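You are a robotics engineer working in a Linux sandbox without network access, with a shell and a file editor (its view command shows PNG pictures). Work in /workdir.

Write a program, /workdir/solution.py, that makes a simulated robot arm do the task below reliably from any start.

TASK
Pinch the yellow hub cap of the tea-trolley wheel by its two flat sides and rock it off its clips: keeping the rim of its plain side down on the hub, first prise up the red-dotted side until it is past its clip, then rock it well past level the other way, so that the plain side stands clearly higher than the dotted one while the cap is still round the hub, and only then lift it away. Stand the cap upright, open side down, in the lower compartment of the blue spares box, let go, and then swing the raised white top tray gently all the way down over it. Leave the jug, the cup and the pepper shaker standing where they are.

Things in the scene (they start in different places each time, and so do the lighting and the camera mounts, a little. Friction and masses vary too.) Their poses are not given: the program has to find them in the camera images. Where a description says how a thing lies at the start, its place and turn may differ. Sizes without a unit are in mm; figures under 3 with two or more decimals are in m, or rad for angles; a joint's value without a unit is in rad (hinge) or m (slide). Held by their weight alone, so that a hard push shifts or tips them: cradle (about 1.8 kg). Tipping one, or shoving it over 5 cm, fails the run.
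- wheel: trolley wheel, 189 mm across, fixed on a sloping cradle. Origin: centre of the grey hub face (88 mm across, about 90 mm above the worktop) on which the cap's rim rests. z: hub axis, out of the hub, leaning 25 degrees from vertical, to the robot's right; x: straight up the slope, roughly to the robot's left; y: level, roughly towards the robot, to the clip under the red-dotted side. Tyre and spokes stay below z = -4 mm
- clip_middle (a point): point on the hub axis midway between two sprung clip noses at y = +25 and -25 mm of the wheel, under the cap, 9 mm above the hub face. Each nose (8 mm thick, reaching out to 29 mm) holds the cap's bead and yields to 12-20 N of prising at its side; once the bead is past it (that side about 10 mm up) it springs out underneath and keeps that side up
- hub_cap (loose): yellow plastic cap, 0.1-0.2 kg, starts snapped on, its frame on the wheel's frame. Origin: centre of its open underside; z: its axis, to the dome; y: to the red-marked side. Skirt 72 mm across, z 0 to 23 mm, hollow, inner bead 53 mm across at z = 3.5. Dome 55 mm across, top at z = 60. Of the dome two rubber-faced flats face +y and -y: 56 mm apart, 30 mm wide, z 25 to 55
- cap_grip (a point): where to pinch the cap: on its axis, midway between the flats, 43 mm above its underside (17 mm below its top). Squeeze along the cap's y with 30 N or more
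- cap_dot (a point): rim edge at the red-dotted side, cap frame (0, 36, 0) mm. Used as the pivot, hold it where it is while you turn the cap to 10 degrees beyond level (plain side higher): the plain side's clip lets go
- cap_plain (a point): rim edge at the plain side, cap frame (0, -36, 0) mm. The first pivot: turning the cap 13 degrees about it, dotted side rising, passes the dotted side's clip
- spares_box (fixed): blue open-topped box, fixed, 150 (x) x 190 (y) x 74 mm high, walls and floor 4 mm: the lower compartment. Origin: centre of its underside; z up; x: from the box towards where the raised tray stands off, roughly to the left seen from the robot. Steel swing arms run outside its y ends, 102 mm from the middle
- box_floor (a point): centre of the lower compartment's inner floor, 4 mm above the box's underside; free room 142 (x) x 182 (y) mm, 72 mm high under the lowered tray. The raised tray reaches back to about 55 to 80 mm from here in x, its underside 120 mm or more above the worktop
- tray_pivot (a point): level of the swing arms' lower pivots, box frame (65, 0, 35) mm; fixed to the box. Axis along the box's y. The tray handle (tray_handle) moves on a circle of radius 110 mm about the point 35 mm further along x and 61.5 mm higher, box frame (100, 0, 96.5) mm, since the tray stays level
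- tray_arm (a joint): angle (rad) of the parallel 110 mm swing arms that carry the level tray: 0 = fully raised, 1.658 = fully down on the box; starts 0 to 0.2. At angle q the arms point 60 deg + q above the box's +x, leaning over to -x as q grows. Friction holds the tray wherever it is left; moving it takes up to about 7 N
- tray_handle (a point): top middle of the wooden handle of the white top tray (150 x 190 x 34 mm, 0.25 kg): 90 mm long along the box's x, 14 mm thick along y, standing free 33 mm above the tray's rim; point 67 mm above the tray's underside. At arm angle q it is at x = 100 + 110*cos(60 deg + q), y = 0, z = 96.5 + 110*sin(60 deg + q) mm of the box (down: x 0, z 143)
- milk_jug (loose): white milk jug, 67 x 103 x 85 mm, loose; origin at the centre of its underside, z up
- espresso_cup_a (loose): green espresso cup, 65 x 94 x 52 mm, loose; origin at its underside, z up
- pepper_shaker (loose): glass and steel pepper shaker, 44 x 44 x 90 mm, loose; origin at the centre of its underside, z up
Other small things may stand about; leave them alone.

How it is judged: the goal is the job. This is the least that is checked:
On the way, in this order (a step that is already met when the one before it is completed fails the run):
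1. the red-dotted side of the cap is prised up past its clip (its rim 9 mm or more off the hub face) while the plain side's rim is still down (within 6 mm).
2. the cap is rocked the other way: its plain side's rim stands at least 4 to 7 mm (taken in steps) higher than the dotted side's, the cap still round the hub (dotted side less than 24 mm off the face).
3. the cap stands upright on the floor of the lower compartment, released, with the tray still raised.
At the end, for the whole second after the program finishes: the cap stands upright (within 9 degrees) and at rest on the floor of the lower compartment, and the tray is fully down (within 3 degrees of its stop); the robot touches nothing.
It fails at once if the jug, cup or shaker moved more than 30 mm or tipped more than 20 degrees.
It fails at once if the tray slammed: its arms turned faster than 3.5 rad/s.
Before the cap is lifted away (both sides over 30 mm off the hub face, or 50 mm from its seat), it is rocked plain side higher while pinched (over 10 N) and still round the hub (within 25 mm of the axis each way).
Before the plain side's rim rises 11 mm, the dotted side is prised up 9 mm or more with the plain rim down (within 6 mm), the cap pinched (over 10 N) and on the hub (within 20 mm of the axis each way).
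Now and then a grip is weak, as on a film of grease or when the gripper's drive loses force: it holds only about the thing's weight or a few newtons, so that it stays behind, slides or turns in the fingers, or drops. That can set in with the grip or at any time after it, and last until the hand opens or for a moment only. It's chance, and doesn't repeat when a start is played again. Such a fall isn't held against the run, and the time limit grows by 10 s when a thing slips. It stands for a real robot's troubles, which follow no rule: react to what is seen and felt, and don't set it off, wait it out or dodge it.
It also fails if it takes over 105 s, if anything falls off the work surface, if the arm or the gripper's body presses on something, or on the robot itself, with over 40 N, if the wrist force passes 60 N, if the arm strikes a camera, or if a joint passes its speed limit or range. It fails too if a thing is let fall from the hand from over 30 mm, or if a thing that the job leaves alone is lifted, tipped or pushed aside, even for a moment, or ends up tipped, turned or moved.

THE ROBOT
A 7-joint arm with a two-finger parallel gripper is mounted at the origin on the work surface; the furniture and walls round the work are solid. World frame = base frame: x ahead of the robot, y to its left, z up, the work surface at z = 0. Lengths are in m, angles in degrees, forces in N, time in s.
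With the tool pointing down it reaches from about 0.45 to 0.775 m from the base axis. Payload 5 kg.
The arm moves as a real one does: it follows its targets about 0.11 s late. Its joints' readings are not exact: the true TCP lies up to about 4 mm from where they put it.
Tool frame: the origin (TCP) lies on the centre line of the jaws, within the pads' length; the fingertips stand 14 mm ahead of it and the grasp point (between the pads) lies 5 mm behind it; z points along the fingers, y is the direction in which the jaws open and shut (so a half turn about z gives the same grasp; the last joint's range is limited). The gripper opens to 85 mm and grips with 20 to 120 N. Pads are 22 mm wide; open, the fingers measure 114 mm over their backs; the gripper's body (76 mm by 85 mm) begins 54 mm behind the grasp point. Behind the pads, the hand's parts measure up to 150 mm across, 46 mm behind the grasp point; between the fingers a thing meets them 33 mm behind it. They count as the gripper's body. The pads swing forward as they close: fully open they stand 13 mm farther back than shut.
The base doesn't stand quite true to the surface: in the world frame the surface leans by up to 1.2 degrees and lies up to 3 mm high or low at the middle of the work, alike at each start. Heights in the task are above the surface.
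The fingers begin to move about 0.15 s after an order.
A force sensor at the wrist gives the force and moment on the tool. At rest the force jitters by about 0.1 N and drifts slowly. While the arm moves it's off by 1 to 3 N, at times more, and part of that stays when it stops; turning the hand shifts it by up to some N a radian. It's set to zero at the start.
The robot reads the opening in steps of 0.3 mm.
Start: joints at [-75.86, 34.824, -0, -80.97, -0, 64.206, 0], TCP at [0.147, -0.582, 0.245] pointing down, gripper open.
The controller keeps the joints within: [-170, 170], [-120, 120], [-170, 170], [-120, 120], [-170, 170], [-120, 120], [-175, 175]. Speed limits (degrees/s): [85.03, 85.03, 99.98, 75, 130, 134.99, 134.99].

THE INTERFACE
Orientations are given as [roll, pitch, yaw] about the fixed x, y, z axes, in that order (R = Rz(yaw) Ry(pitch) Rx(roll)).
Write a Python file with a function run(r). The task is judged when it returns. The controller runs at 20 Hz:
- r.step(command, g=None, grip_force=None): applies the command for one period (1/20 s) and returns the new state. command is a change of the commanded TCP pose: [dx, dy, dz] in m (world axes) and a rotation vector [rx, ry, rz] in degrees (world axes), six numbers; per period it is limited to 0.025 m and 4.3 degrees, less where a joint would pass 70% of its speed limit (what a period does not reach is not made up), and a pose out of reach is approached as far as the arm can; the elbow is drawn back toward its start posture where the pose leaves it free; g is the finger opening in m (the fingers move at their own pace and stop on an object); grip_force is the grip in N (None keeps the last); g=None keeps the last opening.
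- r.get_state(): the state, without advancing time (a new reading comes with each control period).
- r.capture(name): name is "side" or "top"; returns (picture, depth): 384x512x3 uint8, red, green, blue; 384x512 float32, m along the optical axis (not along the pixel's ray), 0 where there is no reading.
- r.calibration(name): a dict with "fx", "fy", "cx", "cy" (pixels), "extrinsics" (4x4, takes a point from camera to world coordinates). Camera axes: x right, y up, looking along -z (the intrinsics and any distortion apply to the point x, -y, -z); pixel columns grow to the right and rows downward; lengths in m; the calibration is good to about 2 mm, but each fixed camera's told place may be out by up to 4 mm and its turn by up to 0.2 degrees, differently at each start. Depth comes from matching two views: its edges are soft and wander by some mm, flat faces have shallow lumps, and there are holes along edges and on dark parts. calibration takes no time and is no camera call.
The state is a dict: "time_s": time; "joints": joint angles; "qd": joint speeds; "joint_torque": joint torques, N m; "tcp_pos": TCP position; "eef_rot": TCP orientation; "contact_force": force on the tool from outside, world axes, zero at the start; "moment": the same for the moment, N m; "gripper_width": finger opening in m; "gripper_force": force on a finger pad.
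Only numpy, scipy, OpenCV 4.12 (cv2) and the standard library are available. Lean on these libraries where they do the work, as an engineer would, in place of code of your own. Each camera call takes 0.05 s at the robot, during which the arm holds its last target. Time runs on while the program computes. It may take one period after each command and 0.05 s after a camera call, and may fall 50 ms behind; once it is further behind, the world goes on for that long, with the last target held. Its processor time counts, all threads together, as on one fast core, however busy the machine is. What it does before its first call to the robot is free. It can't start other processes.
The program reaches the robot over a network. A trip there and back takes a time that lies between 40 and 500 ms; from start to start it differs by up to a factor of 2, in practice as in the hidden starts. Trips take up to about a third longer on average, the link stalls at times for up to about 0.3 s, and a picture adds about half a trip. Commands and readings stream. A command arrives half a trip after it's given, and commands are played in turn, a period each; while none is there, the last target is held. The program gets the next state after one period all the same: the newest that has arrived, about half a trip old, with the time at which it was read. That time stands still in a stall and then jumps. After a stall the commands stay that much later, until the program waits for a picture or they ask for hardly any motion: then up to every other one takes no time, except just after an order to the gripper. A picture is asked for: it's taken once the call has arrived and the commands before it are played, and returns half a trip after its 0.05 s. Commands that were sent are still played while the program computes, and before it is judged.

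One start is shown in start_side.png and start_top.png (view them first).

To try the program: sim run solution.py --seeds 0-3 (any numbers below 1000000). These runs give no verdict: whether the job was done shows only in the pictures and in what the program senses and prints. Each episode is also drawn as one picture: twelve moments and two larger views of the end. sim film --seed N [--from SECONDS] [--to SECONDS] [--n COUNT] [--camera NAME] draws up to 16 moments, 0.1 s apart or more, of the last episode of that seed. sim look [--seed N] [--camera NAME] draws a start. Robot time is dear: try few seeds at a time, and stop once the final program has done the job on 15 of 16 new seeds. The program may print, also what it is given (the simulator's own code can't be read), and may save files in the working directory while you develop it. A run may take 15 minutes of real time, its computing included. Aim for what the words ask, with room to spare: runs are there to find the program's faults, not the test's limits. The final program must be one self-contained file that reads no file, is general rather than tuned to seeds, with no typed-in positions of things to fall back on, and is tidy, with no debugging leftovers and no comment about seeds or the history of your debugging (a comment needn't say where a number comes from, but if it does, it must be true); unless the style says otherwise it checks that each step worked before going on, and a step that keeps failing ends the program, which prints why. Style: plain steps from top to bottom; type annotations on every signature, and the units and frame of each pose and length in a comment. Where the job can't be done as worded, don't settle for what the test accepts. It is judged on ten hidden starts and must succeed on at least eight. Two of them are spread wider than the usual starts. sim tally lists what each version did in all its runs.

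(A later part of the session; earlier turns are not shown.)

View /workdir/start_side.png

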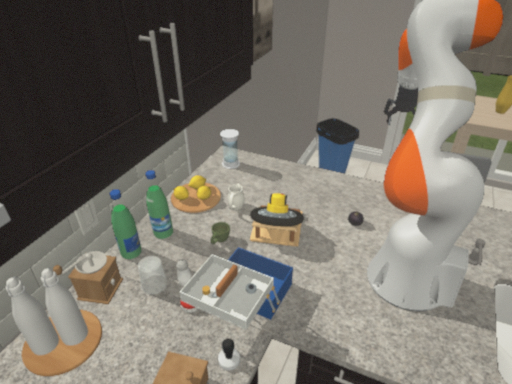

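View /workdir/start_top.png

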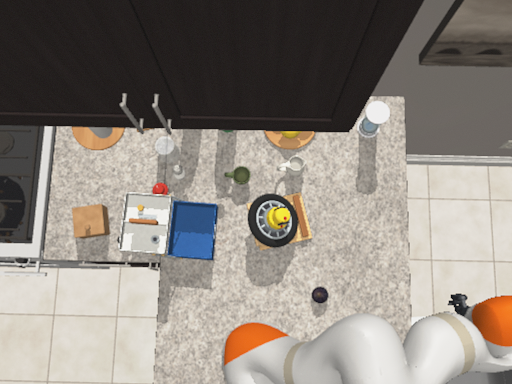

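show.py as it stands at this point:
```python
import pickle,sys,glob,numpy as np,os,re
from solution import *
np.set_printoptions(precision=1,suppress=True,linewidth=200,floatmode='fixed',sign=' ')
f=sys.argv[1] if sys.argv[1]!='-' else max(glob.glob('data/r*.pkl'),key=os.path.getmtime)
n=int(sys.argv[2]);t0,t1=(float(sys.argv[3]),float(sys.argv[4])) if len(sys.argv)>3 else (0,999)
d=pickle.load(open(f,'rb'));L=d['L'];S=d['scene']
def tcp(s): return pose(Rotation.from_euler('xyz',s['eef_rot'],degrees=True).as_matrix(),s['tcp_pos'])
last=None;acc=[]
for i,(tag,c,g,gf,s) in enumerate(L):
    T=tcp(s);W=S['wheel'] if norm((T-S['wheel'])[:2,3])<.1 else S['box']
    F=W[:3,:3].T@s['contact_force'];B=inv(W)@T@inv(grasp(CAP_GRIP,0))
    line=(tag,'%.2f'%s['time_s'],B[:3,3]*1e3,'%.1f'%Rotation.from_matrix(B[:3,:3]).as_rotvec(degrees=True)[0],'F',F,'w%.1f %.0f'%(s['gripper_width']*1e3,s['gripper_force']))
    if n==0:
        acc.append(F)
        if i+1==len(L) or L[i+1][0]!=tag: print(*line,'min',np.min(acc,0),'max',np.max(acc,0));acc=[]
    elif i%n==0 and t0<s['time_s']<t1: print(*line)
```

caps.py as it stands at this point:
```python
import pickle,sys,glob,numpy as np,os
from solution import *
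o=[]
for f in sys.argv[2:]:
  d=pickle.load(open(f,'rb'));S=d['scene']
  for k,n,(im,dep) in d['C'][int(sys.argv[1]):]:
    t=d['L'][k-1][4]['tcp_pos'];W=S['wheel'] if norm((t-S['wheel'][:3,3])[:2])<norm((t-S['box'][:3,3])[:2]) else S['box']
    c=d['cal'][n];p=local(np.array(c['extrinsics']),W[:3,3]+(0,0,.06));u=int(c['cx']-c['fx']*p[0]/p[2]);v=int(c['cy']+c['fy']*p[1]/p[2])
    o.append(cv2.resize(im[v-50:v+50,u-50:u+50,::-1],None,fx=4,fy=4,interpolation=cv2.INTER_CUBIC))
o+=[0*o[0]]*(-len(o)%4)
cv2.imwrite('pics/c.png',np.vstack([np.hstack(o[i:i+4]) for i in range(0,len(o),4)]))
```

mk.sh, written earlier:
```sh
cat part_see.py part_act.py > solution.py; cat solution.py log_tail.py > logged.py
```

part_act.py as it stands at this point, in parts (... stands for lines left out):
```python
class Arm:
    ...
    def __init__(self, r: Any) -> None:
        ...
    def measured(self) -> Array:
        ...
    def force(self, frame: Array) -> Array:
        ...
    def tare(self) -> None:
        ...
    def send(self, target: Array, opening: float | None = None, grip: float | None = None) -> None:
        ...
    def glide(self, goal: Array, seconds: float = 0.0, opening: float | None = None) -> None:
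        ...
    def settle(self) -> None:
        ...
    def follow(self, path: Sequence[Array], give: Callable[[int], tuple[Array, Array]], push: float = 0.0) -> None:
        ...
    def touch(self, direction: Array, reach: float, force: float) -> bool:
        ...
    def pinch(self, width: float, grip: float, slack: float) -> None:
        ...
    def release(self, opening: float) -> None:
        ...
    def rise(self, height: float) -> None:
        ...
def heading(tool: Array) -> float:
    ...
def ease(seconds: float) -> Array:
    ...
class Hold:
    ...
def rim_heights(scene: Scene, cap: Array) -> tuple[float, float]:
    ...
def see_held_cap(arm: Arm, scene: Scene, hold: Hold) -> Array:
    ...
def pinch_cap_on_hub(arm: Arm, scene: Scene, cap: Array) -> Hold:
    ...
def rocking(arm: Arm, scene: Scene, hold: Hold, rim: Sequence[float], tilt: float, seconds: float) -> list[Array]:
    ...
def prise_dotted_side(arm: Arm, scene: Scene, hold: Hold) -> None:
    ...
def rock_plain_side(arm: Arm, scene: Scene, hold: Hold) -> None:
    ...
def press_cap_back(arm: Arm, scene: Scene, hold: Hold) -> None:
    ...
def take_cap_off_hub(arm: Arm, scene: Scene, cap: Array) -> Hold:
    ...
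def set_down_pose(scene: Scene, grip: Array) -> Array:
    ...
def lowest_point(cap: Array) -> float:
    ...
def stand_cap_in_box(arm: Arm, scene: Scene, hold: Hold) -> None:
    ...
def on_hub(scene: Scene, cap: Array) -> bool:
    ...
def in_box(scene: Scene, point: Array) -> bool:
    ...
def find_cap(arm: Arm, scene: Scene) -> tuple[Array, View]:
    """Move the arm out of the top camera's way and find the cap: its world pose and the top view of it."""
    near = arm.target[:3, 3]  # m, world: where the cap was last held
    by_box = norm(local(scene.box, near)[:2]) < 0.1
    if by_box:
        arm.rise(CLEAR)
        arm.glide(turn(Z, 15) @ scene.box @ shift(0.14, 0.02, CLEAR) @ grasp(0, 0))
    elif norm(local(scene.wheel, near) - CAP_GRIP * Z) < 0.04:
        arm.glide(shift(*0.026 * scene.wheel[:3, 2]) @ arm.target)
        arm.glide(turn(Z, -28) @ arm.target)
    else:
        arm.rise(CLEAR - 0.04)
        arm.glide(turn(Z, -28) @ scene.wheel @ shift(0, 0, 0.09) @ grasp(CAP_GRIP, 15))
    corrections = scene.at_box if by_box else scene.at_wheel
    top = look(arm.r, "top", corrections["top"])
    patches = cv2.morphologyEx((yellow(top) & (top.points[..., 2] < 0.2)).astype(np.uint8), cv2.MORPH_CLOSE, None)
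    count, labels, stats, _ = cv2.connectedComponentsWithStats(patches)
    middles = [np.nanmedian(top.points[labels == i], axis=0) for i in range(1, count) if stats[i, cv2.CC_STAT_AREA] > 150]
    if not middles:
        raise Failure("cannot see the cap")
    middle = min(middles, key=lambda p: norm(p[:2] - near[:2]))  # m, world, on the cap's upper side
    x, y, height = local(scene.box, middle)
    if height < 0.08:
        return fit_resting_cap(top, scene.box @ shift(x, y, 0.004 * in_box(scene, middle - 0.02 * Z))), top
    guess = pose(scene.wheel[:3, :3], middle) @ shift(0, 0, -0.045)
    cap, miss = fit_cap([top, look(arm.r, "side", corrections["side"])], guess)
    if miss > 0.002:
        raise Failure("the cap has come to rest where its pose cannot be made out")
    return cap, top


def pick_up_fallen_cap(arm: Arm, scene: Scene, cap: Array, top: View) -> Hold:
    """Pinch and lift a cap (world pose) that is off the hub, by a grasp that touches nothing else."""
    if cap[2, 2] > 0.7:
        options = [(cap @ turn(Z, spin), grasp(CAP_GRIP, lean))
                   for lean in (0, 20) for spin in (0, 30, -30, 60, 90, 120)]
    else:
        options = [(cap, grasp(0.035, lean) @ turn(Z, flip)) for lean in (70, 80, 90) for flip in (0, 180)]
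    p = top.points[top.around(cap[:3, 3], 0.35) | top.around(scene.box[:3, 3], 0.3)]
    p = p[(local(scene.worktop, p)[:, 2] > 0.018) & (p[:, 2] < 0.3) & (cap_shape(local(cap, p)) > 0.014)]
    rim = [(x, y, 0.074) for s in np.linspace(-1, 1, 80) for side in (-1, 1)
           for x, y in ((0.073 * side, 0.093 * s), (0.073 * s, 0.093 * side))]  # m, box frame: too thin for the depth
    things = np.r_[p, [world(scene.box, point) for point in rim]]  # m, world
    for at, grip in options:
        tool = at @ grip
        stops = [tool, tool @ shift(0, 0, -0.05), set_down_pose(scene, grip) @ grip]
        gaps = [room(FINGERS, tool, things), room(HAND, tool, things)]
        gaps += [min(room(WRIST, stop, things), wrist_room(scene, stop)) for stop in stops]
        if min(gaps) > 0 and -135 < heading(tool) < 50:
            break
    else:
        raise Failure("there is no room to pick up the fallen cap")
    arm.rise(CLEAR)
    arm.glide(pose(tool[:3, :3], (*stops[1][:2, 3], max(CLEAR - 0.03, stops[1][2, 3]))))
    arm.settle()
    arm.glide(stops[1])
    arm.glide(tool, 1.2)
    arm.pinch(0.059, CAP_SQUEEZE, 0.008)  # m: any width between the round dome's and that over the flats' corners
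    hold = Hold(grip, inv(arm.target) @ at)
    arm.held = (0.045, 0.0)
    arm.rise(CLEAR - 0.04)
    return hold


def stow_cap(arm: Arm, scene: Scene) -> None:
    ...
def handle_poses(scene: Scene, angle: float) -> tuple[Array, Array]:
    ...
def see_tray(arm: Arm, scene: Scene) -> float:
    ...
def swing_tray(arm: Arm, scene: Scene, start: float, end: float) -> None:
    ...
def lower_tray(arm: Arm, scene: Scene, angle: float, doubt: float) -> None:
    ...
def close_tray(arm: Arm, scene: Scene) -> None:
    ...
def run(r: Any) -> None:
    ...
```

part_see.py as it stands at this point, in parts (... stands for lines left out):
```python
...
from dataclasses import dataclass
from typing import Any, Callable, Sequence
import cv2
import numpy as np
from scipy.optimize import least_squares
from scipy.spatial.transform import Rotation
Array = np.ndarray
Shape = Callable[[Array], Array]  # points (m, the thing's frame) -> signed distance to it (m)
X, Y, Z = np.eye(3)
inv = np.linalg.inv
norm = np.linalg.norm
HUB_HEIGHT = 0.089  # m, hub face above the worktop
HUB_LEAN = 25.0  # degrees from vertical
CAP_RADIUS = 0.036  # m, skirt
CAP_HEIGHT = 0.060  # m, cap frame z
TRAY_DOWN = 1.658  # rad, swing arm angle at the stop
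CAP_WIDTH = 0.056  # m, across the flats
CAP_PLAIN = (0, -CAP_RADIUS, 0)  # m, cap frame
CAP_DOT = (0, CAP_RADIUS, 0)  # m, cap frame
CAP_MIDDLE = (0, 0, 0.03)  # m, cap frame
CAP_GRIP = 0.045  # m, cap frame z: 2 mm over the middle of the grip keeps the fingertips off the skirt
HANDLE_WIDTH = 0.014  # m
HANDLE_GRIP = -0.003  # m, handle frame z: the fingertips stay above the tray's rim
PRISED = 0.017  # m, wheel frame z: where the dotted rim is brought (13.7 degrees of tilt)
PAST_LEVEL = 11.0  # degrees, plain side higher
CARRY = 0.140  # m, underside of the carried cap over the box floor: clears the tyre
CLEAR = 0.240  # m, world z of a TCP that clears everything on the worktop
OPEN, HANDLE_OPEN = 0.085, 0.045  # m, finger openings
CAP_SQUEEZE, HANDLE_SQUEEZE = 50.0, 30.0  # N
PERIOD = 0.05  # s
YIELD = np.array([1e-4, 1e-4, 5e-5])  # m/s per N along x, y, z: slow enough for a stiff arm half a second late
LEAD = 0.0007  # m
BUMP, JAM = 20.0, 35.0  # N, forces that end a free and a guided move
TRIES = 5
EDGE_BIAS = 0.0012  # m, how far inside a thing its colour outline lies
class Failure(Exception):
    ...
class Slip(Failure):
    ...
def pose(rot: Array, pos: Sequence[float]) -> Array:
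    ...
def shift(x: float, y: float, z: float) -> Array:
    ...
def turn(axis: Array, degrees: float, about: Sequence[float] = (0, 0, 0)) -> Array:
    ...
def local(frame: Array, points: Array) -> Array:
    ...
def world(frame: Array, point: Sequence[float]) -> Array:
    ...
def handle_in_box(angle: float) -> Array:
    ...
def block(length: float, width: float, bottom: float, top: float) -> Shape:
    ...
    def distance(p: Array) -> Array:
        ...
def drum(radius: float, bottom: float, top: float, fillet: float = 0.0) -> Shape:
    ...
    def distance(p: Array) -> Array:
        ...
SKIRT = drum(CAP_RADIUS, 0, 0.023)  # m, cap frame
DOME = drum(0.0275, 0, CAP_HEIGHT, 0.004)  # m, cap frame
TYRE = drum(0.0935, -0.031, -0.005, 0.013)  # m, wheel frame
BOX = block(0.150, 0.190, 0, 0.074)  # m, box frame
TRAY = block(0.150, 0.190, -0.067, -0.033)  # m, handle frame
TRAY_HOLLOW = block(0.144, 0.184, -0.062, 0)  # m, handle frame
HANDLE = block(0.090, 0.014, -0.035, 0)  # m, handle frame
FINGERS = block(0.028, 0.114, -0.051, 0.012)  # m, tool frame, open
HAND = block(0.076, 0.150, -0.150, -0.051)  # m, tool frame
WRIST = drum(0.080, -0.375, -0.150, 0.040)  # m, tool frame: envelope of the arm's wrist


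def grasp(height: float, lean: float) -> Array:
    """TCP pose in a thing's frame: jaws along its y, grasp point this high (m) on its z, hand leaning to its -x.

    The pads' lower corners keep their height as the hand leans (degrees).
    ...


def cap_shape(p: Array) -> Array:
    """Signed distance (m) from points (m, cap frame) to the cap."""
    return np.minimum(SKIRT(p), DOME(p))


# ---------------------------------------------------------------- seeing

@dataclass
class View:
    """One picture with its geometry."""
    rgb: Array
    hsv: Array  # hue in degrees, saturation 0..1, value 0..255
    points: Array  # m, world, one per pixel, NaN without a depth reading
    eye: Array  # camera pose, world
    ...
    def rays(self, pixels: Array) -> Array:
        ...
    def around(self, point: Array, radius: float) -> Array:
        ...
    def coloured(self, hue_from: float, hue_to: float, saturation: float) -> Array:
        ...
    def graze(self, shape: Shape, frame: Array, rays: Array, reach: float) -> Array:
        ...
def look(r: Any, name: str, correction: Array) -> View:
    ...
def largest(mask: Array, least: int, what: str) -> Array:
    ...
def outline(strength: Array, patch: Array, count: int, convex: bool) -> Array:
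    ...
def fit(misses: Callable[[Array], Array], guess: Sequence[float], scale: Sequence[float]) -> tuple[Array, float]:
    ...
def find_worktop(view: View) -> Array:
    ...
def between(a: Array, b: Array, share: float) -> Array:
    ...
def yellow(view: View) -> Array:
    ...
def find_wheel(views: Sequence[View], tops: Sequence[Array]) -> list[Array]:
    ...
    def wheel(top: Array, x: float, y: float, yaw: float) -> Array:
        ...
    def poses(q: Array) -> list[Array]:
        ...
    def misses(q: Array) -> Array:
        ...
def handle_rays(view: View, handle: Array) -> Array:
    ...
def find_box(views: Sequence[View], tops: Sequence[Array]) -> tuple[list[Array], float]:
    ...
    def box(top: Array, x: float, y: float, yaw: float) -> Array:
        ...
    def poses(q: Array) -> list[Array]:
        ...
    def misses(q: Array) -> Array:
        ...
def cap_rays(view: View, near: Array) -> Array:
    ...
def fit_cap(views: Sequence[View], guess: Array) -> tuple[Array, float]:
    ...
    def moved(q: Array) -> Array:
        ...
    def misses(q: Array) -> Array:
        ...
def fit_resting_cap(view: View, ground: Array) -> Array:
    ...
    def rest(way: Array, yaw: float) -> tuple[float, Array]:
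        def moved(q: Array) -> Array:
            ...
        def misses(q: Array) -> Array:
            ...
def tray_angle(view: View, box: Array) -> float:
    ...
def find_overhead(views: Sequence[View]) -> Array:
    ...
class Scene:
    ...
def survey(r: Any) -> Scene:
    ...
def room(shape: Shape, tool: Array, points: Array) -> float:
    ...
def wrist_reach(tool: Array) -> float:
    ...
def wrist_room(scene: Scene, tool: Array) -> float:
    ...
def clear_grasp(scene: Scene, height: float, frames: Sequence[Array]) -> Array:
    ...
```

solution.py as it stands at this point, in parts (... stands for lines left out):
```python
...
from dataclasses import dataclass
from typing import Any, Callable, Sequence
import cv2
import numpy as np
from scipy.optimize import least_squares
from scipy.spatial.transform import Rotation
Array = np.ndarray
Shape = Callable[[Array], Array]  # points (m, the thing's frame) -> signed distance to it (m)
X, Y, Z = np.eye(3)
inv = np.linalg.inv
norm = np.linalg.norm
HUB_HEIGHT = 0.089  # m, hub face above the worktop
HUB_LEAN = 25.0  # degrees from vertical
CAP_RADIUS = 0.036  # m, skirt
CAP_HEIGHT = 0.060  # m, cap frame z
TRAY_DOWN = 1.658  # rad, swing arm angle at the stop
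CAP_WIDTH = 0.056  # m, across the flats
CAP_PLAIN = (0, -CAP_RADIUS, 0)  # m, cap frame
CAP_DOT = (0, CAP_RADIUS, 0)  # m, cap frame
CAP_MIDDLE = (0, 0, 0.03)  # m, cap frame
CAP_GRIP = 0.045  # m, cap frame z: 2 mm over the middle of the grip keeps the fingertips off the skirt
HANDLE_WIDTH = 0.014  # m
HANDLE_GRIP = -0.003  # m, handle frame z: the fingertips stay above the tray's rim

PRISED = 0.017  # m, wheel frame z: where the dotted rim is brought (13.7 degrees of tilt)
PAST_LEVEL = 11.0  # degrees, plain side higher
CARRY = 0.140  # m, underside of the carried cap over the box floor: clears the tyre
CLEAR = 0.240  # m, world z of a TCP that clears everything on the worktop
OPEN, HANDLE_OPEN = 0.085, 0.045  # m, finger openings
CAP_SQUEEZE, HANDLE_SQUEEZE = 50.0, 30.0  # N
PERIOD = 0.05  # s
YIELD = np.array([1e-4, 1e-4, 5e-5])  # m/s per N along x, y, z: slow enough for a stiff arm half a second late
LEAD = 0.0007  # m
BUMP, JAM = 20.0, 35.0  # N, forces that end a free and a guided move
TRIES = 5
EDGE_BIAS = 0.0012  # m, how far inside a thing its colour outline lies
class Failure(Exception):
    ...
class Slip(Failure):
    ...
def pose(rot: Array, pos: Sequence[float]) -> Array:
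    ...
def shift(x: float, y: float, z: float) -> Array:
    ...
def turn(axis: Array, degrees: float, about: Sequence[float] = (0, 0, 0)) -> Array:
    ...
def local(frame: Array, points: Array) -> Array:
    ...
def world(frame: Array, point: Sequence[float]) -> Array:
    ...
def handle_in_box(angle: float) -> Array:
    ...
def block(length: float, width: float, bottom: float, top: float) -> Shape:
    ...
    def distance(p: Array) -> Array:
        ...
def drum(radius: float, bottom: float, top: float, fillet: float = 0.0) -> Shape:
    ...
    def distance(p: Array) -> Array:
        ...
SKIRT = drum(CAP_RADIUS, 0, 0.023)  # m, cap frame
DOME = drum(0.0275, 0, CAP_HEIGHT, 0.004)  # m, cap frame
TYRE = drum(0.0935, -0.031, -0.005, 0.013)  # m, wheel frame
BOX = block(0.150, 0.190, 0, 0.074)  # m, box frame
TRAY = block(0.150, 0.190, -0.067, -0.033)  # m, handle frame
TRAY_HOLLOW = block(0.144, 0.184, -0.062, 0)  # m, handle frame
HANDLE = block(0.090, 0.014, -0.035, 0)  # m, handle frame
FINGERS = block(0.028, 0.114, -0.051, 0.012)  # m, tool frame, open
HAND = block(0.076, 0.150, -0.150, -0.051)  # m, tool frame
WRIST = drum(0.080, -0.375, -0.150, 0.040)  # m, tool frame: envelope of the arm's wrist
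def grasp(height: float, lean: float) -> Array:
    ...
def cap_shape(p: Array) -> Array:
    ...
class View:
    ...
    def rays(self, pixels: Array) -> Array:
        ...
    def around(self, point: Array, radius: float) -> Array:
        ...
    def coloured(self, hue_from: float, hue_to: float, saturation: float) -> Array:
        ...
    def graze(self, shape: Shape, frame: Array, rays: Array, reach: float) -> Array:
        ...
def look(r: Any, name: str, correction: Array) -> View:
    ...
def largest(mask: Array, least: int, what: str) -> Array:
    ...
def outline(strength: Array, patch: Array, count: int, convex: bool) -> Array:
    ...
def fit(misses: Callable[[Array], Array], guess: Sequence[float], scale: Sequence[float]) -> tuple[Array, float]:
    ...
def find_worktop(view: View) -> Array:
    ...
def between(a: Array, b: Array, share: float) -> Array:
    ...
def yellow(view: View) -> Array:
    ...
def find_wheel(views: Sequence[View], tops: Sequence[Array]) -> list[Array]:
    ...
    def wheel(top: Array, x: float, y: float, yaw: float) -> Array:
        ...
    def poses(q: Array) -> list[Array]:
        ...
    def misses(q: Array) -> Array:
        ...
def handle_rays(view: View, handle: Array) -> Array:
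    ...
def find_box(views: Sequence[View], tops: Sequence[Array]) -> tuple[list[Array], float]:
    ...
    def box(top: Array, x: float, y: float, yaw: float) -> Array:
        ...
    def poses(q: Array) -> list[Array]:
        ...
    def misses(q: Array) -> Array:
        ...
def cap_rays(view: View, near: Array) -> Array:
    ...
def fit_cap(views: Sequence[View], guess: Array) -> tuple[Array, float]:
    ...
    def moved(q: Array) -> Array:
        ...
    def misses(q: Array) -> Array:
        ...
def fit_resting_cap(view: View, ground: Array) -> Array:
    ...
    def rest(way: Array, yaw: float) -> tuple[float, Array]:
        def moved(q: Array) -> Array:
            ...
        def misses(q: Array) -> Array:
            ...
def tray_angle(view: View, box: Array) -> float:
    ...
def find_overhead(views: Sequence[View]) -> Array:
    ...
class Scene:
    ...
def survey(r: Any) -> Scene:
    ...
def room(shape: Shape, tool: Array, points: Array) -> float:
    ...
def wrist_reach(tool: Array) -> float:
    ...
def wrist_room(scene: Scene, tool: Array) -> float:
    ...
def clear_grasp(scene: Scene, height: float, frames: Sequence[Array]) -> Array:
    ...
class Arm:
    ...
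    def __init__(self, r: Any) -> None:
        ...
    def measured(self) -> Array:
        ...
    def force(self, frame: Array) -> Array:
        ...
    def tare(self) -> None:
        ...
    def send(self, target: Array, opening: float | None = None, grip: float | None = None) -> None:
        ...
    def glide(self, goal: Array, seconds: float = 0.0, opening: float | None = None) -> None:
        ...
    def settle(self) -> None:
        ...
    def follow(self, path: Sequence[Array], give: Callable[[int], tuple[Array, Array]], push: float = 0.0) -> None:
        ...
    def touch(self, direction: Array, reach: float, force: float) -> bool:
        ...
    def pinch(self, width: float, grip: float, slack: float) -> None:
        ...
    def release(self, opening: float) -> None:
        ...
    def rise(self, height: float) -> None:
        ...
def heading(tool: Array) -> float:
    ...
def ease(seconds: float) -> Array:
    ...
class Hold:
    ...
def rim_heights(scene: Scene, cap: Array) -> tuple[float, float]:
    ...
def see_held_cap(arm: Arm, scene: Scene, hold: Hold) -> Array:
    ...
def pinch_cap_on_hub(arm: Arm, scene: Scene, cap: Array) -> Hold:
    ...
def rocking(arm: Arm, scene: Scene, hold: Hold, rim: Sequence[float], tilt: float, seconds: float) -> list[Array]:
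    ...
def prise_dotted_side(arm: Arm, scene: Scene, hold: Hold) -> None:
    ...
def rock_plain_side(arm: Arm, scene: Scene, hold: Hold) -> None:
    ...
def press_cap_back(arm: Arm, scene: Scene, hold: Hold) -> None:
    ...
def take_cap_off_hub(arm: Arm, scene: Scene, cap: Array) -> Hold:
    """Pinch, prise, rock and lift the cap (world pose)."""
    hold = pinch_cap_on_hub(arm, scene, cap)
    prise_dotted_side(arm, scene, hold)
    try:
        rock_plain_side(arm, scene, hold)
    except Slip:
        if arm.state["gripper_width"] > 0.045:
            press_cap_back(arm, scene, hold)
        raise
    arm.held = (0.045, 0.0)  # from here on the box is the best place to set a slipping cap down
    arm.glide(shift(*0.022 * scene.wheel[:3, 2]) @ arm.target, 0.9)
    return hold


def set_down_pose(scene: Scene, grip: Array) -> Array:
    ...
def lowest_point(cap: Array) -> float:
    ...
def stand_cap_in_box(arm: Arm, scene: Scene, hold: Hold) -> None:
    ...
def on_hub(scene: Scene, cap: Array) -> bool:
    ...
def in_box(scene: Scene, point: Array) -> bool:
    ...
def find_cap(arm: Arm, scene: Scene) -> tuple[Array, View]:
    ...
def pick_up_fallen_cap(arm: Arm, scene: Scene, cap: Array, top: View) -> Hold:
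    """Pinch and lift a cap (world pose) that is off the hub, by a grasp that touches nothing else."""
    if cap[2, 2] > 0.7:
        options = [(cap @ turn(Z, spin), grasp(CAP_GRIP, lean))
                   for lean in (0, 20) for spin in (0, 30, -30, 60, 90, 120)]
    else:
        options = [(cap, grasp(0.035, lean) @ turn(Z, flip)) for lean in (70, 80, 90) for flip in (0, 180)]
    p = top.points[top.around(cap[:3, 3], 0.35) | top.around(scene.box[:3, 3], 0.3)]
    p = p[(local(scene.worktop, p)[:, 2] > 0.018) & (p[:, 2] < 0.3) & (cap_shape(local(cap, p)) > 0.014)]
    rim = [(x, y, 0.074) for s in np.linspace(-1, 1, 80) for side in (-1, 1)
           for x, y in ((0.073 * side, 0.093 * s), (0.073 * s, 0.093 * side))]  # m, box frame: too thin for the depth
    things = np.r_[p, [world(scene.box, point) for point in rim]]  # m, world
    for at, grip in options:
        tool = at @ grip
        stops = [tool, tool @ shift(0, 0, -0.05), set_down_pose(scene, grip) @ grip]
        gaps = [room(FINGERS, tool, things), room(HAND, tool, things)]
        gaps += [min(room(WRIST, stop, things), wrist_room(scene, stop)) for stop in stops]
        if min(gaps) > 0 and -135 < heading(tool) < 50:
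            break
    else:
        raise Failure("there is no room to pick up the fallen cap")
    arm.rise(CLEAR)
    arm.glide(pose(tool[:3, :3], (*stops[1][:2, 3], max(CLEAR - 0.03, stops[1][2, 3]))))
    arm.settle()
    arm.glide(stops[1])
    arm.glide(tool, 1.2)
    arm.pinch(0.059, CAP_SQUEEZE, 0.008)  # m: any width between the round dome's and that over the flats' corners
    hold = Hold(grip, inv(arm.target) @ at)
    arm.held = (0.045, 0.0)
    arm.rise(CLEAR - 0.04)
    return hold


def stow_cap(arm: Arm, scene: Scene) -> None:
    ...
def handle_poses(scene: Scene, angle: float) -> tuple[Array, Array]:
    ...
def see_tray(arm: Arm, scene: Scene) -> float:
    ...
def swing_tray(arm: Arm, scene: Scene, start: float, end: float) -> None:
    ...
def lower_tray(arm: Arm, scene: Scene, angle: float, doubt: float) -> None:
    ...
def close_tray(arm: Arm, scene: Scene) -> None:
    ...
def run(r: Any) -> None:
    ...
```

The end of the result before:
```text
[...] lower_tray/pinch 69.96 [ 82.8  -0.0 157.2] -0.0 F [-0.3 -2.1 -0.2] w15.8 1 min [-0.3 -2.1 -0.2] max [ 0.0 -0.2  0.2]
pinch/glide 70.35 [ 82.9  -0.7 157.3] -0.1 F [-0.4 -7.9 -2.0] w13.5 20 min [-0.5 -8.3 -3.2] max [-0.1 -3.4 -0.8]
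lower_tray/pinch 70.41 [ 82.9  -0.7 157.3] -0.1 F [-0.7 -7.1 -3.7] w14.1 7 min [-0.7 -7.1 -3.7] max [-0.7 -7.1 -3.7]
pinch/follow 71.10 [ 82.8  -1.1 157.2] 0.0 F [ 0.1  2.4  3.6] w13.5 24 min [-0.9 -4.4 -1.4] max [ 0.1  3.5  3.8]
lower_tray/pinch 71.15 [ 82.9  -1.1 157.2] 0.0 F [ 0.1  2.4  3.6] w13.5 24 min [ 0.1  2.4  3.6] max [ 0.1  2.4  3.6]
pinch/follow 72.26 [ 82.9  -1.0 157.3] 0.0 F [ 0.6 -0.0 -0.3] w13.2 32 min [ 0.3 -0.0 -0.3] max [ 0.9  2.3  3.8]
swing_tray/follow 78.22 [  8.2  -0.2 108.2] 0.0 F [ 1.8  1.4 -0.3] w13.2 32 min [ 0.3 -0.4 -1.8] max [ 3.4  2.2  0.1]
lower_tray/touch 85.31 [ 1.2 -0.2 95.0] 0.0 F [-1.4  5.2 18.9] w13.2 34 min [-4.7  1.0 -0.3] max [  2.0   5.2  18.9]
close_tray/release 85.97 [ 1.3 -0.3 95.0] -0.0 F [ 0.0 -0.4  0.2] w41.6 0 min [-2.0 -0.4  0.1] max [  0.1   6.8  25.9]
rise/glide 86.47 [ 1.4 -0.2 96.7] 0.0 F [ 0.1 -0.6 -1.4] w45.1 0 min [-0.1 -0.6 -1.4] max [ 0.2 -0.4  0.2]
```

```bash
cd /workdir; python3 - <<'E'
s=open('part_act.py').read()
s=s.replace('''        raise Failure("the cap has come to rest where its pose cannot be made out")
    return cap, top
''','''        raise Failure("the cap has come to rest where its pose cannot be made out")
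    seated = on_hub(scene, cap) and max(rim_heights(scene, cap)) < 0.004
    return scene.wheel if seated else cap, top
''')
open('part_act.py','w').write(s)
E
sh mk.sh; sed "s|^INJECT=.*|INJECT=[('rock_plain/follow',44,.0561,False),('stand_cap_/glide',42,.075,False)]|" logged.py > inj.py; sim run inj.py --seeds 2;  python3 show.py - 0 | tail -n +11
```

```text
seed 2: ran (74.01 s, 1.03 s of it while the program computed)
  peaks (forces smoothed over 0.04 s; joint_speed as a share of its limit): {'wrist_N': 25.47, 'joint_speed': 0.64}
  printed:
    prised: plain rim 0 mm, dotted rim 15 mm off the hub
    inject rock_plain/follow 44
    the grip gave way; looking for the cap
    cap [-0.469 -0.07   0.881 -0.288 -0.086  0.096] [-0.043 -0.122  0.992  0.002 -0.001  0.007]
    prised: plain rim 1 mm, dotted rim 16 mm off the hub
    rocked: plain rim 27 mm, dotted rim 15 mm off the hub
    inject stand_cap_/glide 42
    the cap is not where the hand should have it; looking for the cap
    cap [ 0.987  0.162  0.    -0.18  -0.025  0.035] [ 0.872  0.272 -0.407  0.067  0.071 -0.091]
    the fingers did not close on the thing; looking for the cap
    cap [ 0.952  0.224 -0.208 -0.173 -0.043  0.04 ] [ 0.747  0.329 -0.578  0.078  0.054 -0.09 ]
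    stopped: there is no room to pick up the fallen cap
    data/r216313.pkl
seed 2 drawn, picture: /workdir/pics/film_16_2.png
1 run
prise_dott/follow 15.00 [ 0.5  2.4  8.8] 13.3 F [ 0.9  0.3  5.3] w55.1 53 min [-1.0 -1.9  0.3] max [ 2.0  3.5  7.6]
rock_plain/follow 18.33 [  0.6   1.0  17.8] -1.0 F [-1.2 -0.1 -1.8] w56.0 8 min [-1.6 -4.2 -5.8] max [ 1.2  0.3  6.0]
press_cap_/follow 20.81 [  0.5   1.3  11.0] 9.7 F [-0.5 -2.1 -1.0] w56.3 7 min [-1.6 -2.2 -2.3] max [-0.4  0.6 -0.8]
press_cap_/touch 26.68 [ 0.4  2.0  6.6] 12.0 F [  2.1   7.6  24.1] w56.3 17 min [-0.8 -2.6 -2.0] max [  2.2   7.6  24.1]
stow_cap/release 27.38 [ 0.4  1.8  6.6] 12.0 F [-0.6  0.1  0.2] w84.7 0 min [-1.1 -0.7 -0.6] max [  2.1   7.6  24.5]
find_cap/glide 29.27 [-470.9   -7.4  121.3] 5.1 F [-2.0  0.3 -0.5] w85.0 0 min [-4.4 -2.1 -1.8] max [ 2.5  0.6  0.9]
pinch_cap_/glide 32.23 [-42.2  -5.5  38.5] 7.0 F [-1.5  0.2 -0.0] w85.0 0 min [-2.9 -1.6 -1.3] max [ 0.8  1.8  0.9]
pinch_cap_/settle 32.73 [ 0.9 -4.5 32.7] 7.0 F [-0.3  0.2 -0.0] w85.0 0 min [-1.2 -0.3 -0.6] max [ 0.8  0.3  0.3]
pinch_cap_/glide 33.52 [ 1.5 -3.2 21.3] 7.0 F [-0.8  0.5  0.2] w85.0 0 min [-0.9 -0.1 -0.2] max [-0.2  0.5  0.4]
pinch/settle 33.98 [ 2.1 -1.3  7.0] 7.0 F [-0.7 -0.1 -0.1] w85.0 0 min [-0.9 -0.1 -0.4] max [-0.4  0.5 -0.1]
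pinch_cap_/pinch 36.62 [ 2.1 -1.3  6.9] 7.0 F [-0.3  1.2  1.5] w59.1 1 min [-0.7 -0.1 -0.3] max [-0.3  1.2  1.5]
pinch/glide 37.02 [ 2.2 -1.1  7.1] 7.0 F [ 1.2  3.6  8.0] w56.3 12 min [-0.1  1.6  2.3] max [ 1.2  3.6  8.0]
pinch_cap_/pinch 37.08 [ 2.2 -1.1  7.1] 7.0 F [ 1.4  3.8  9.4] w56.0 19 min [ 1.4  3.8  9.4] max [ 1.4  3.8  9.4]
pinch/follow 37.59 [ 2.1  0.4  7.1] 7.0 F [-0.4 -0.6  2.8] w56.3 10 min [-0.8 -0.8 -0.3] max [ 1.4  3.5  9.1]
pinch_cap_/pinch 37.83 [ 2.1  0.5  7.3] 7.0 F [-0.6  0.1  0.9] w56.0 21 min [-0.6  0.1  0.9] max [-0.6  0.1  0.9]
pinch/follow 38.92 [ 2.1  0.5  7.4] 7.0 F [-1.1 -0.1  2.7] w55.1 52 min [-1.1 -0.1  0.9] max [ 0.9  1.9  8.4]
prise_dott/follow 43.43 [ 1.9  0.2  9.4] 11.5 F [-1.2  0.6  2.3] w55.1 53 min [-1.5 -0.6 -0.5] max [-1.0  0.9  2.4]
rock_plain/follow 47.95 [  1.7   0.0  22.8] -10.1 F [-1.3  0.3 -1.8] w55.1 53 min [-2.1 -4.2 -4.5] max [-0.7  0.5  3.0]
take_cap_o/glide 49.45 [  1.7   0.1  35.4] -11.0 F [-1.5 -0.2 -2.1] w55.1 53 min [-1.5 -0.2 -2.1] max [-1.0  0.3 -1.7]
stand_cap_/glide 52.65 [-43.1 -25.4 144.7] -0.0 F [-0.3  1.2  0.0] w74.9 0 min [-2.7 -1.7 -2.4] max [ 0.6  1.2  0.9]
stand_cap_/settle 53.10 [ -7.7  -4.9 144.0] 0.0 F [-0.0  0.1 -0.1] w74.9 0 min [-0.4  0.0 -0.6] max [ 0.6  1.7  0.7]
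stow_cap/release 54.17 [ -7.6  -4.8 144.0] 0.0 F [-0.2  0.1 -0.0] w85.0 0 min [-0.3  0.0 -0.2] max [-0.2  0.3  0.0]
rise/glide 54.72 [ -7.5  -4.7 152.2] 0.0 F [-0.1 -0.0 -1.0] w85.0 0 min [-0.3 -0.4 -1.4] max [-0.1  0.1 -0.0]
find_cap/glide 56.26 [ 191.6   86.4  193.4] 0.2 F [ 0.8  0.5 -1.2] w85.0 0 min [-2.0 -1.2 -1.2] max [ 1.3  1.1  1.1]
pick_up_fa/glide 59.15 [-94.4 -18.0 171.1] -0.8 F [-0.3  0.4 -0.3] w85.0 0 min [-1.2 -1.5 -1.4] max [ 1.3  1.8  1.4]
pick_up_fa/settle 59.61 [-132.0  -16.9  168.5] -0.8 F [-0.3  0.0  0.2] w85.0 0 min [-1.7 -0.2 -0.5] max [-0.2  0.6  0.2]
pick_up_fa/glide 61.70 [-140.5  -18.8    4.5] -0.8 F [-0.0  0.1 -0.1] w85.0 0 min [-0.8 -1.1 -1.4] max [ 0.9  1.1  1.8]
pinch/settle 62.15 [-142.9  -19.1   -9.2] -0.8 F [-0.1 -0.1 -0.1] w85.0 0 min [-0.4 -0.1 -0.7] max [ 0.4  0.4  0.1]
pick_up_fa/pinch 65.74 [-143.0  -19.0   -9.3] -0.8 F [-0.0  0.0  0.1] w54.2 0 min [-0.1 -0.1 -0.1] max [ 0.1  0.3  0.3]
pinch/follow 66.45 [-142.9  -19.2   -9.3] -0.8 F [ 1.4  0.2  3.3] w49.9 18 min [-0.2 -0.0  0.1] max [ 1.8  0.3  3.7]
pick_up_fa/pinch 66.49 [-142.8  -19.1   -9.3] -0.8 F [ 1.5  0.3  3.3] w49.9 18 min [ 1.5  0.3  3.3] max [ 1.5  0.3  3.3]
pinch/follow 67.60 [-142.7  -19.2   -9.0] -0.8 F [ 1.2 -0.1  4.2] w48.2 45 min [ 1.2 -0.1  2.9] max [ 2.5  0.7  7.2]
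stow_cap/release 68.35 [-142.7  -19.0   -9.0] -0.8 F [-0.1  0.1  0.1] w82.9 0 min [-0.2 -0.4 -0.1] max [ 1.1  0.4  6.4]
rise/glide 69.45 [-140.8  -18.6  100.7] -0.8 F [ 1.8  0.2 -0.4] w85.0 0 min [-0.5 -0.4 -1.2] max [ 1.8  0.7  0.4]
find_cap/glide 71.75 [-496.6   15.0  179.3] -9.9 F [-0.8  0.9  0.4] w85.0 0 min [-2.9 -1.1 -1.1] max [ 2.3  2.1  1.9]
```

```bash
cd /workdir; cp data/r216313.pkl data/lying2.pk; sim film --seed 2 --from 61 --to 69 --n 4 --camera side; python3 caps.py 3 data/r216313.pkl; ls -t pics | head -2
```

View /workdir/pics/c.png

View /workdir/pics/part_3_2.png

```text
picture: /workdir/pics/part_3_2.png
c.png
part_3_2.png
```

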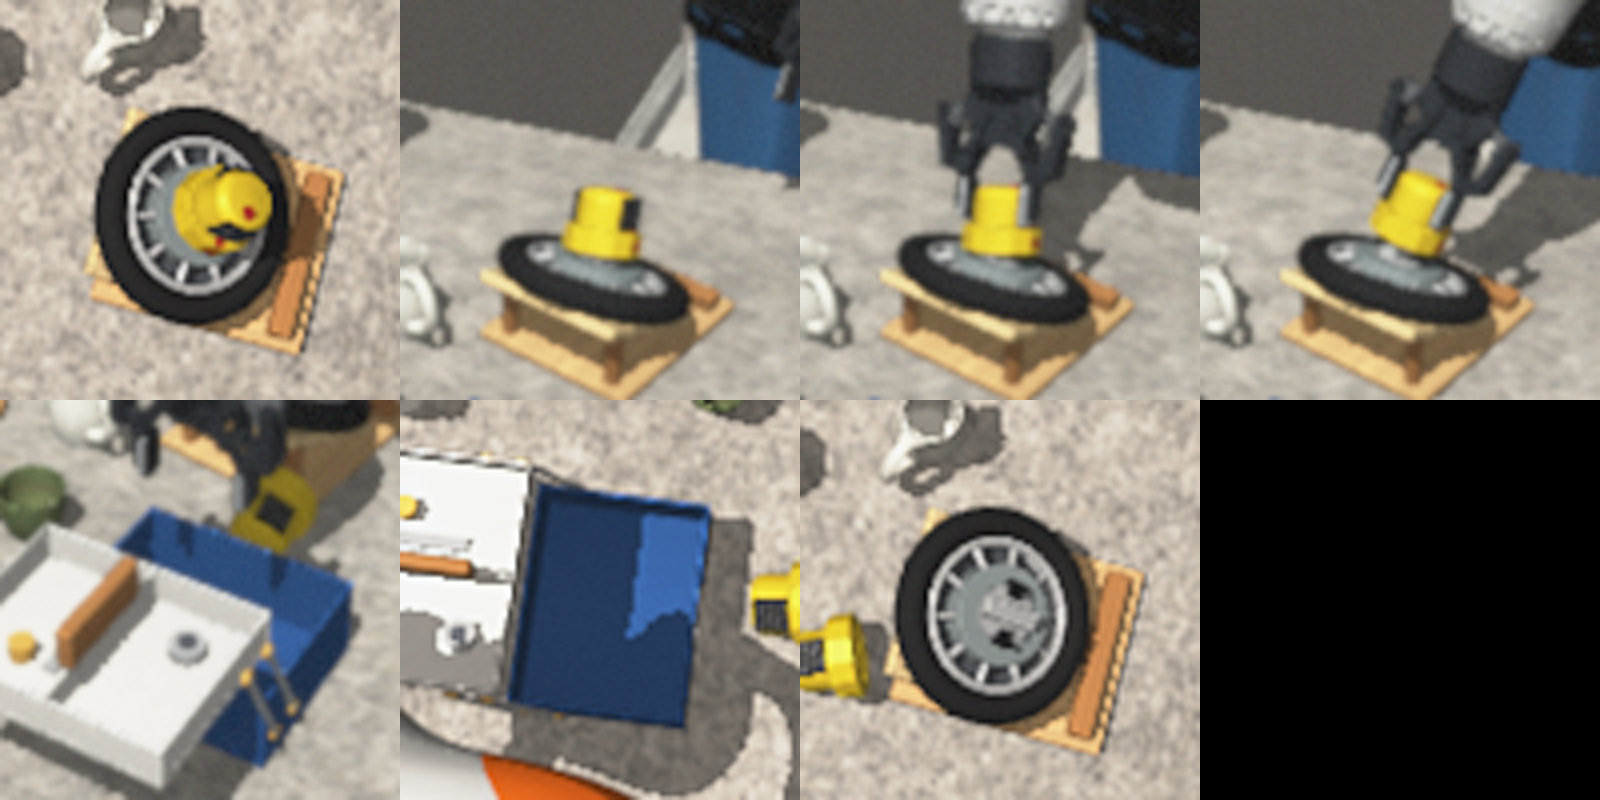

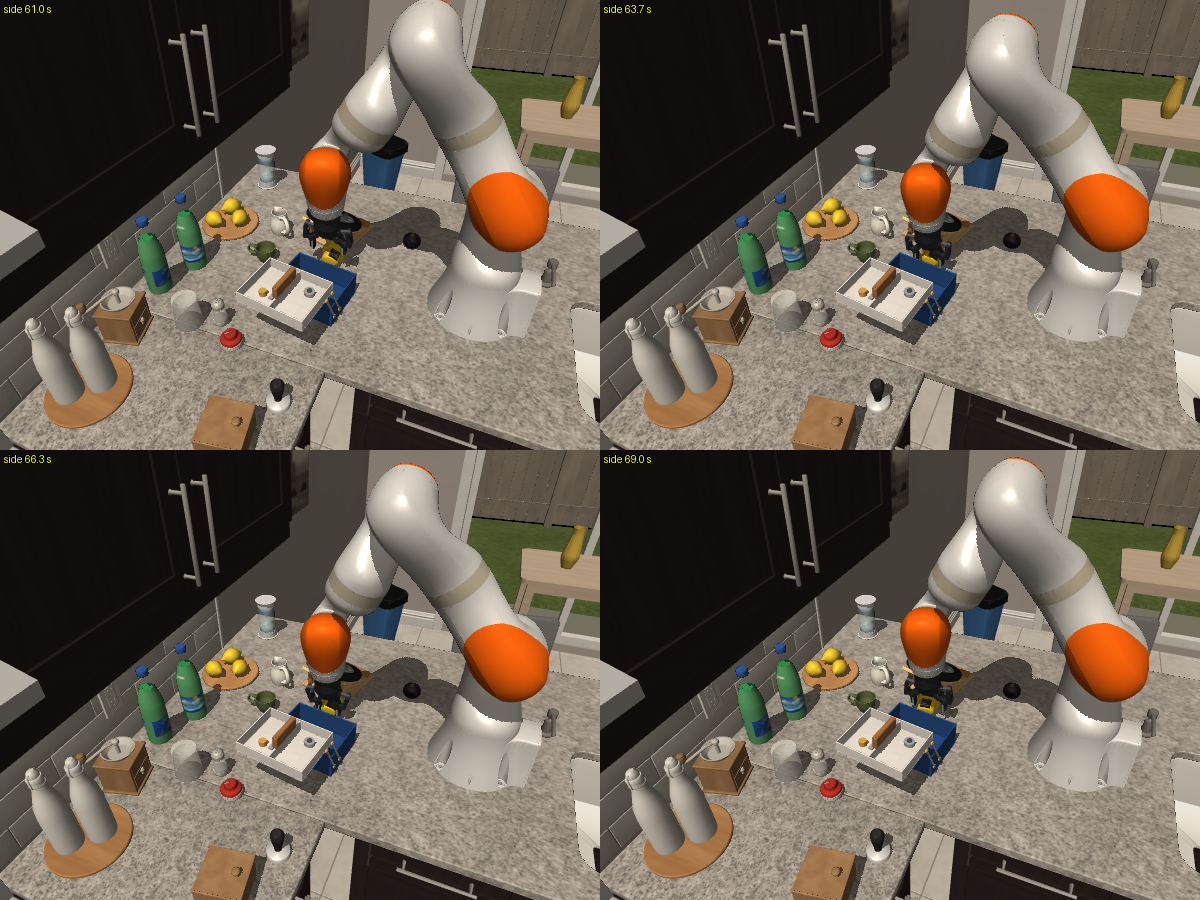

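```bash
cd /workdir; python3 - <<'E'
s=open('part_act.py').read()
s=s.replace("arm.pinch(0.059, CAP_SQUEEZE, 0.008)  # m: any width between the round dome's and that over the flats' corners","arm.pinch(CAP_WIDTH, CAP_SQUEEZE, 0.013)  # the pads may meet the dome's round sides or the flats' corners")
s=s.replace("arm.held = (0.045, 0.0)","arm.held = (EMPTY, 0.0)").replace('["gripper_width"] > 0.045','["gripper_width"] > EMPTY')
open('part_act.py','w').write(s)
s=open('part_see.py').read()
s=s.replace("CAP_SQUEEZE, HANDLE","EMPTY = 0.040  # m, a finger opening below this means that the cap is gone\nCAP_SQUEEZE, HANDLE")
open('part_see.py','w').write(s)
E
sh mk.sh; cat > t9.py <<'E'
import pickle,solution as So
src=open('solution.py').read().replace("        if min(gaps) > 0 and","        print(np.round(np.array(gaps)*1e3),round(heading(tool)),[round(wrist_reach(s),3) for s in stops])\n        if False and")
exec(src)
class R:
    def __init__(s,c,cal):s.c=c;s.cal=cal
    def capture(s,n):return s.c
    def calibration(s,n):return s.cal
for f,idx,xy,cor in(('lying2',-2,(-.15,-.02,0),'at_box'),('lying2',-1,(-.15,-.04,0),'at_wheel'),('lying1',3,(-.466,.074,0),'at_wheel'),('lying1',5,(-.012,0,.004),'at_box')):
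    d=pickle.load(open(f'data/{f}.pk','rb'));S=Scene(**d['scene']);k,n,c=d['C'][idx];v=look(R(c,d['cal'][n]),n,getattr(S,cor)[n])
    cap=fit_resting_cap(v,S.box@shift(*xy));print(f,np.round((inv(S.box)@cap)[:3,2:].T,3).ravel())
    try:pick_up_fallen_cap(None,S,cap,v)
    except Failure:pass
E
python3 t9.py
```

```text
lying2 [ 0.987  0.162  0.    -0.18  -0.025  0.035]
[25. -1. 29. 28. 39.] -89 [0.439, 0.438, 0.483]
[25. -1. 29. 28. 39.] 91 [0.439, 0.438, 0.483]
[32.  6. 21. 20. 47.] -89 [0.431, 0.43, 0.48]
[32.  6. 21. 20. 47.] 91 [0.431, 0.43, 0.48]
[35. 15. 20. 18. 54.] -89 [0.43, 0.428, 0.478]
[35. 15. 20. 18. 54.] 91 [0.43, 0.428, 0.478]
lying2 [ 0.957  0.203 -0.208 -0.173 -0.042  0.04 ]
[ 15. -17.  39.  43.  39.] -87 [0.466, 0.467, 0.483]
[ 15. -17.  39.  43.  39.] 93 [0.466, 0.467, 0.483]
[ 17. -11.  43.  42.  47.] -87 [0.453, 0.452, 0.48]
[ 17. -11.  43.  42.  47.] 93 [0.453, 0.452, 0.48]
[22. -4. 36. 34. 54.] -87 [0.446, 0.444, 0.478]
[22. -4. 36. 34. 54.] 93 [0.446, 0.444, 0.478]
lying1 [ 0.341  0.94   0.    -0.469  0.05   0.035]
[ 36.  -5. -37. -34.   2.] -20 [0.492, 0.474, 0.52]
[ 36.  -5. -37. -34.   2.] 160 [0.492, 0.474, 0.52]
[ 40.   5. -15.  -5.   6.] -20 [0.531, 0.521, 0.517]
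[ 40.   5. -15.  -5.   6.] 160 [0.531, 0.521, 0.517]
[41. 17. 12. 26.  8.] -20 [0.574, 0.572, 0.515]
[41. 17. 12. 26.  8.] 160 [0.574, 0.572, 0.515]
lying1 [ 0.165 -0.964 -0.208 -0.011  0.03   0.044]
[ 14. -11.  23.  39.   1.] -171 [0.659, 0.681, 0.52]
[ 14. -11.  23.  39.   1.] 9 [0.659, 0.681, 0.52]
[13. -8. 33. 21.  5.] -171 [0.614, 0.629, 0.517]
[13. -8. 33. 21.  5.] 9 [0.614, 0.629, 0.517]
[12. -5. 42. 24.  9.] -171 [0.566, 0.574, 0.515]
[12. -5. 42. 24.  9.] 9 [0.566, 0.574, 0.515]
```

```bash
cd /workdir; python3 - <<'E'
s=open('part_see.py').read()
s=s.replace('''HAND = block(0.076, 0.150, -0.150, -0.051)  # m, tool frame
''','''LINKS = block(0.040, 0.150, -0.110, -0.045)  # m, tool frame, open
BODY = block(0.076, 0.085, -0.150, -0.059)  # m, tool frame
''')
s=s.replace('''

# ---------------------------------------------------------------- seeing''','''

def hand_shape(p: Array) -> Array:
    """Signed distance (m) from points (m, tool frame) to the open hand and the wrist."""
    return np.min([part(p) for part in (FINGERS, LINKS, BODY, WRIST)], axis=0)


# ---------------------------------------------------------------- seeing''')
open('part_see.py','w').write(s)
s=open('part_act.py').read()
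a=s.index('    p = top.points[top.around');b=s.index('    rim = [(x')
s=s[:a]+'''    p = top.points[top.around(cap[:3, 3], 0.3)]  # m, world
    p = p[(local(scene.worktop, p)[:, 2] > 0.018) & (p[:, 2] < 0.3)]
    p = p[(cap_shape(local(cap, p)) > 0.014) & (hand_shape(local(arm.target, p)) > 0.04)]
'''+s[b:]
a=s.index('        gaps = [room(FINGERS');b=s.index('        if min(gaps)')
s=s[:a]+'''        gaps = [room(hand_shape, stop, things) for stop in stops[:2]] + [wrist_room(scene, stop) for stop in stops]
'''+s[b:]
open('part_act.py','w').write(s)
E
sh mk.sh; sed -i 's/pick_up_fallen_cap(None,/pick_up_fallen_cap(type("A",(),dict(target=pose(Rotation.from_euler("xyz",d["L"][k-1][4]["eef_rot"],degrees=True).as_matrix(),d["L"][k-1][4]["tcp_pos"]))),/' t9.py; python3 t9.py | awk 'NR%7!=3 && NR%7!=5 && NR%7!=0';  sed "s|^INJECT=.*|INJECT=[('stand_cap_/glide',42,.075,False)]|" logged.py > inj.py; sim run inj.py --seeds 2;  python3 show.py - 0 | tail -n +13
```

```text
lying2 [ 0.987  0.162  0.    -0.18  -0.025  0.035]
[ 3. 24. 29. 28. 73.] -89 [0.439, 0.438, 0.483]
[13. 32. 21. 20. 70.] -89 [0.431, 0.43, 0.48]
[24. 39. 20. 18. 68.] -89 [0.43, 0.428, 0.478]
lying2 [ 0.957  0.203 -0.208 -0.173 -0.042  0.04 ]
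[-12.   3.  56.  57.  73.] -87 [0.466, 0.467, 0.483]
[-5. 12. 43. 42. 70.] -87 [0.453, 0.452, 0.48]
[ 2. 21. 36. 34. 68.] -87 [0.446, 0.444, 0.478]
lying1 [ 0.341  0.94   0.    -0.469  0.05   0.035]
[  8.   3.  82.  64. 110.] -20 [0.492, 0.474, 0.52]
[ 21.  22. 121. 111. 107.] -20 [0.531, 0.521, 0.517]
[ 32.  35. 164. 162. 105.] -20 [0.574, 0.572, 0.515]
lying1 [ 0.165 -0.964 -0.208 -0.011  0.03   0.044]
[ -5.  -7.  77.  39. 110.] -171 [0.659, 0.681, 0.52]
[ -3.  -5.  70.  21. 107.] -171 [0.614, 0.629, 0.517]
[ -1.   1.  71.  24. 105.] -171 [0.566, 0.574, 0.515]
seed 2: ran (46.33 s, 0.83 s of it while the program computed)
  peaks (forces smoothed over 0.04 s; joint_speed as a share of its limit): {'wrist_N': 11.62, 'joint_speed': 0.36}
  printed:
    prised: plain rim 0 mm, dotted rim 15 mm off the hub
    rocked: plain rim 31 mm, dotted rim 14 mm off the hub
    inject stand_cap_/glide 42
    set down: floor not felt at -11.6 mm, sag 2.2 mm lean 0
    cap [ 0.107 -0.994  0.    -0.18  -0.012  0.035] [ 0.197 -0.976 -0.092  0.067  0.084 -0.091]
    stopped: there is no room to pick up the fallen cap
    data/r216313.pkl
seed 2 drawn, picture: /workdir/pics/film_17_2.png
1 run
take_cap_o/glide 21.21 [  0.5   1.7  36.4] -11.0 F [-1.0  0.6 -1.6] w55.1 54 min [-1.5 -0.0 -2.1] max [-0.7  0.6 -1.6]
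stand_cap_/glide 24.40 [-43.4 -25.2 144.7] 0.0 F [-0.0  0.3  0.1] w74.9 0 min [-2.3 -1.4 -1.8] max [ 1.1  1.1  1.6]
stand_cap_/settle 24.90 [ -7.7  -4.9 144.0] -0.0 F [-0.2  0.2  0.1] w74.9 0 min [-1.1 -0.4 -0.7] max [ 0.6  0.8  0.8]
stand_cap_/glide 26.94 [-9.5 -5.5 37.6] 0.0 F [-0.4  0.6 -1.0] w74.9 0 min [-1.2 -0.8 -1.0] max [ 0.5  0.8  1.1]
stand_cap_/settle 27.41 [-9.9 -5.6 11.3] 0.0 F [-0.3  0.3 -0.1] w74.9 0 min [-0.4 -0.2 -1.2] max [ 0.4  0.7 -0.1]
stand_cap_/touch 40.46 [-10.2  -5.8  -7.0] -0.0 F [-0.2  0.1 -0.1] w74.9 0 min [-0.6 -0.1 -0.2] max [-0.0  0.3  0.3]
stand_cap_/release 41.06 [-10.3  -5.8  -7.6] -0.0 F [-0.2  0.1 -0.0] w85.0 0 min [-0.4  0.0 -0.1] max [-0.2  0.2  0.1]
rise/glide 42.30 [ -7.6  -5.1 137.6] -0.0 F [-0.7  0.2  1.5] w85.0 0 min [-1.2 -1.0 -2.1] max [ 0.6  1.9  1.5]
find_cap/glide 43.80 [ 178.1   76.2  193.6] 0.2 F [ 1.9 -0.7 -0.2] w85.0 0 min [-2.1 -1.4 -0.5] max [ 1.9  0.5  2.1]
```

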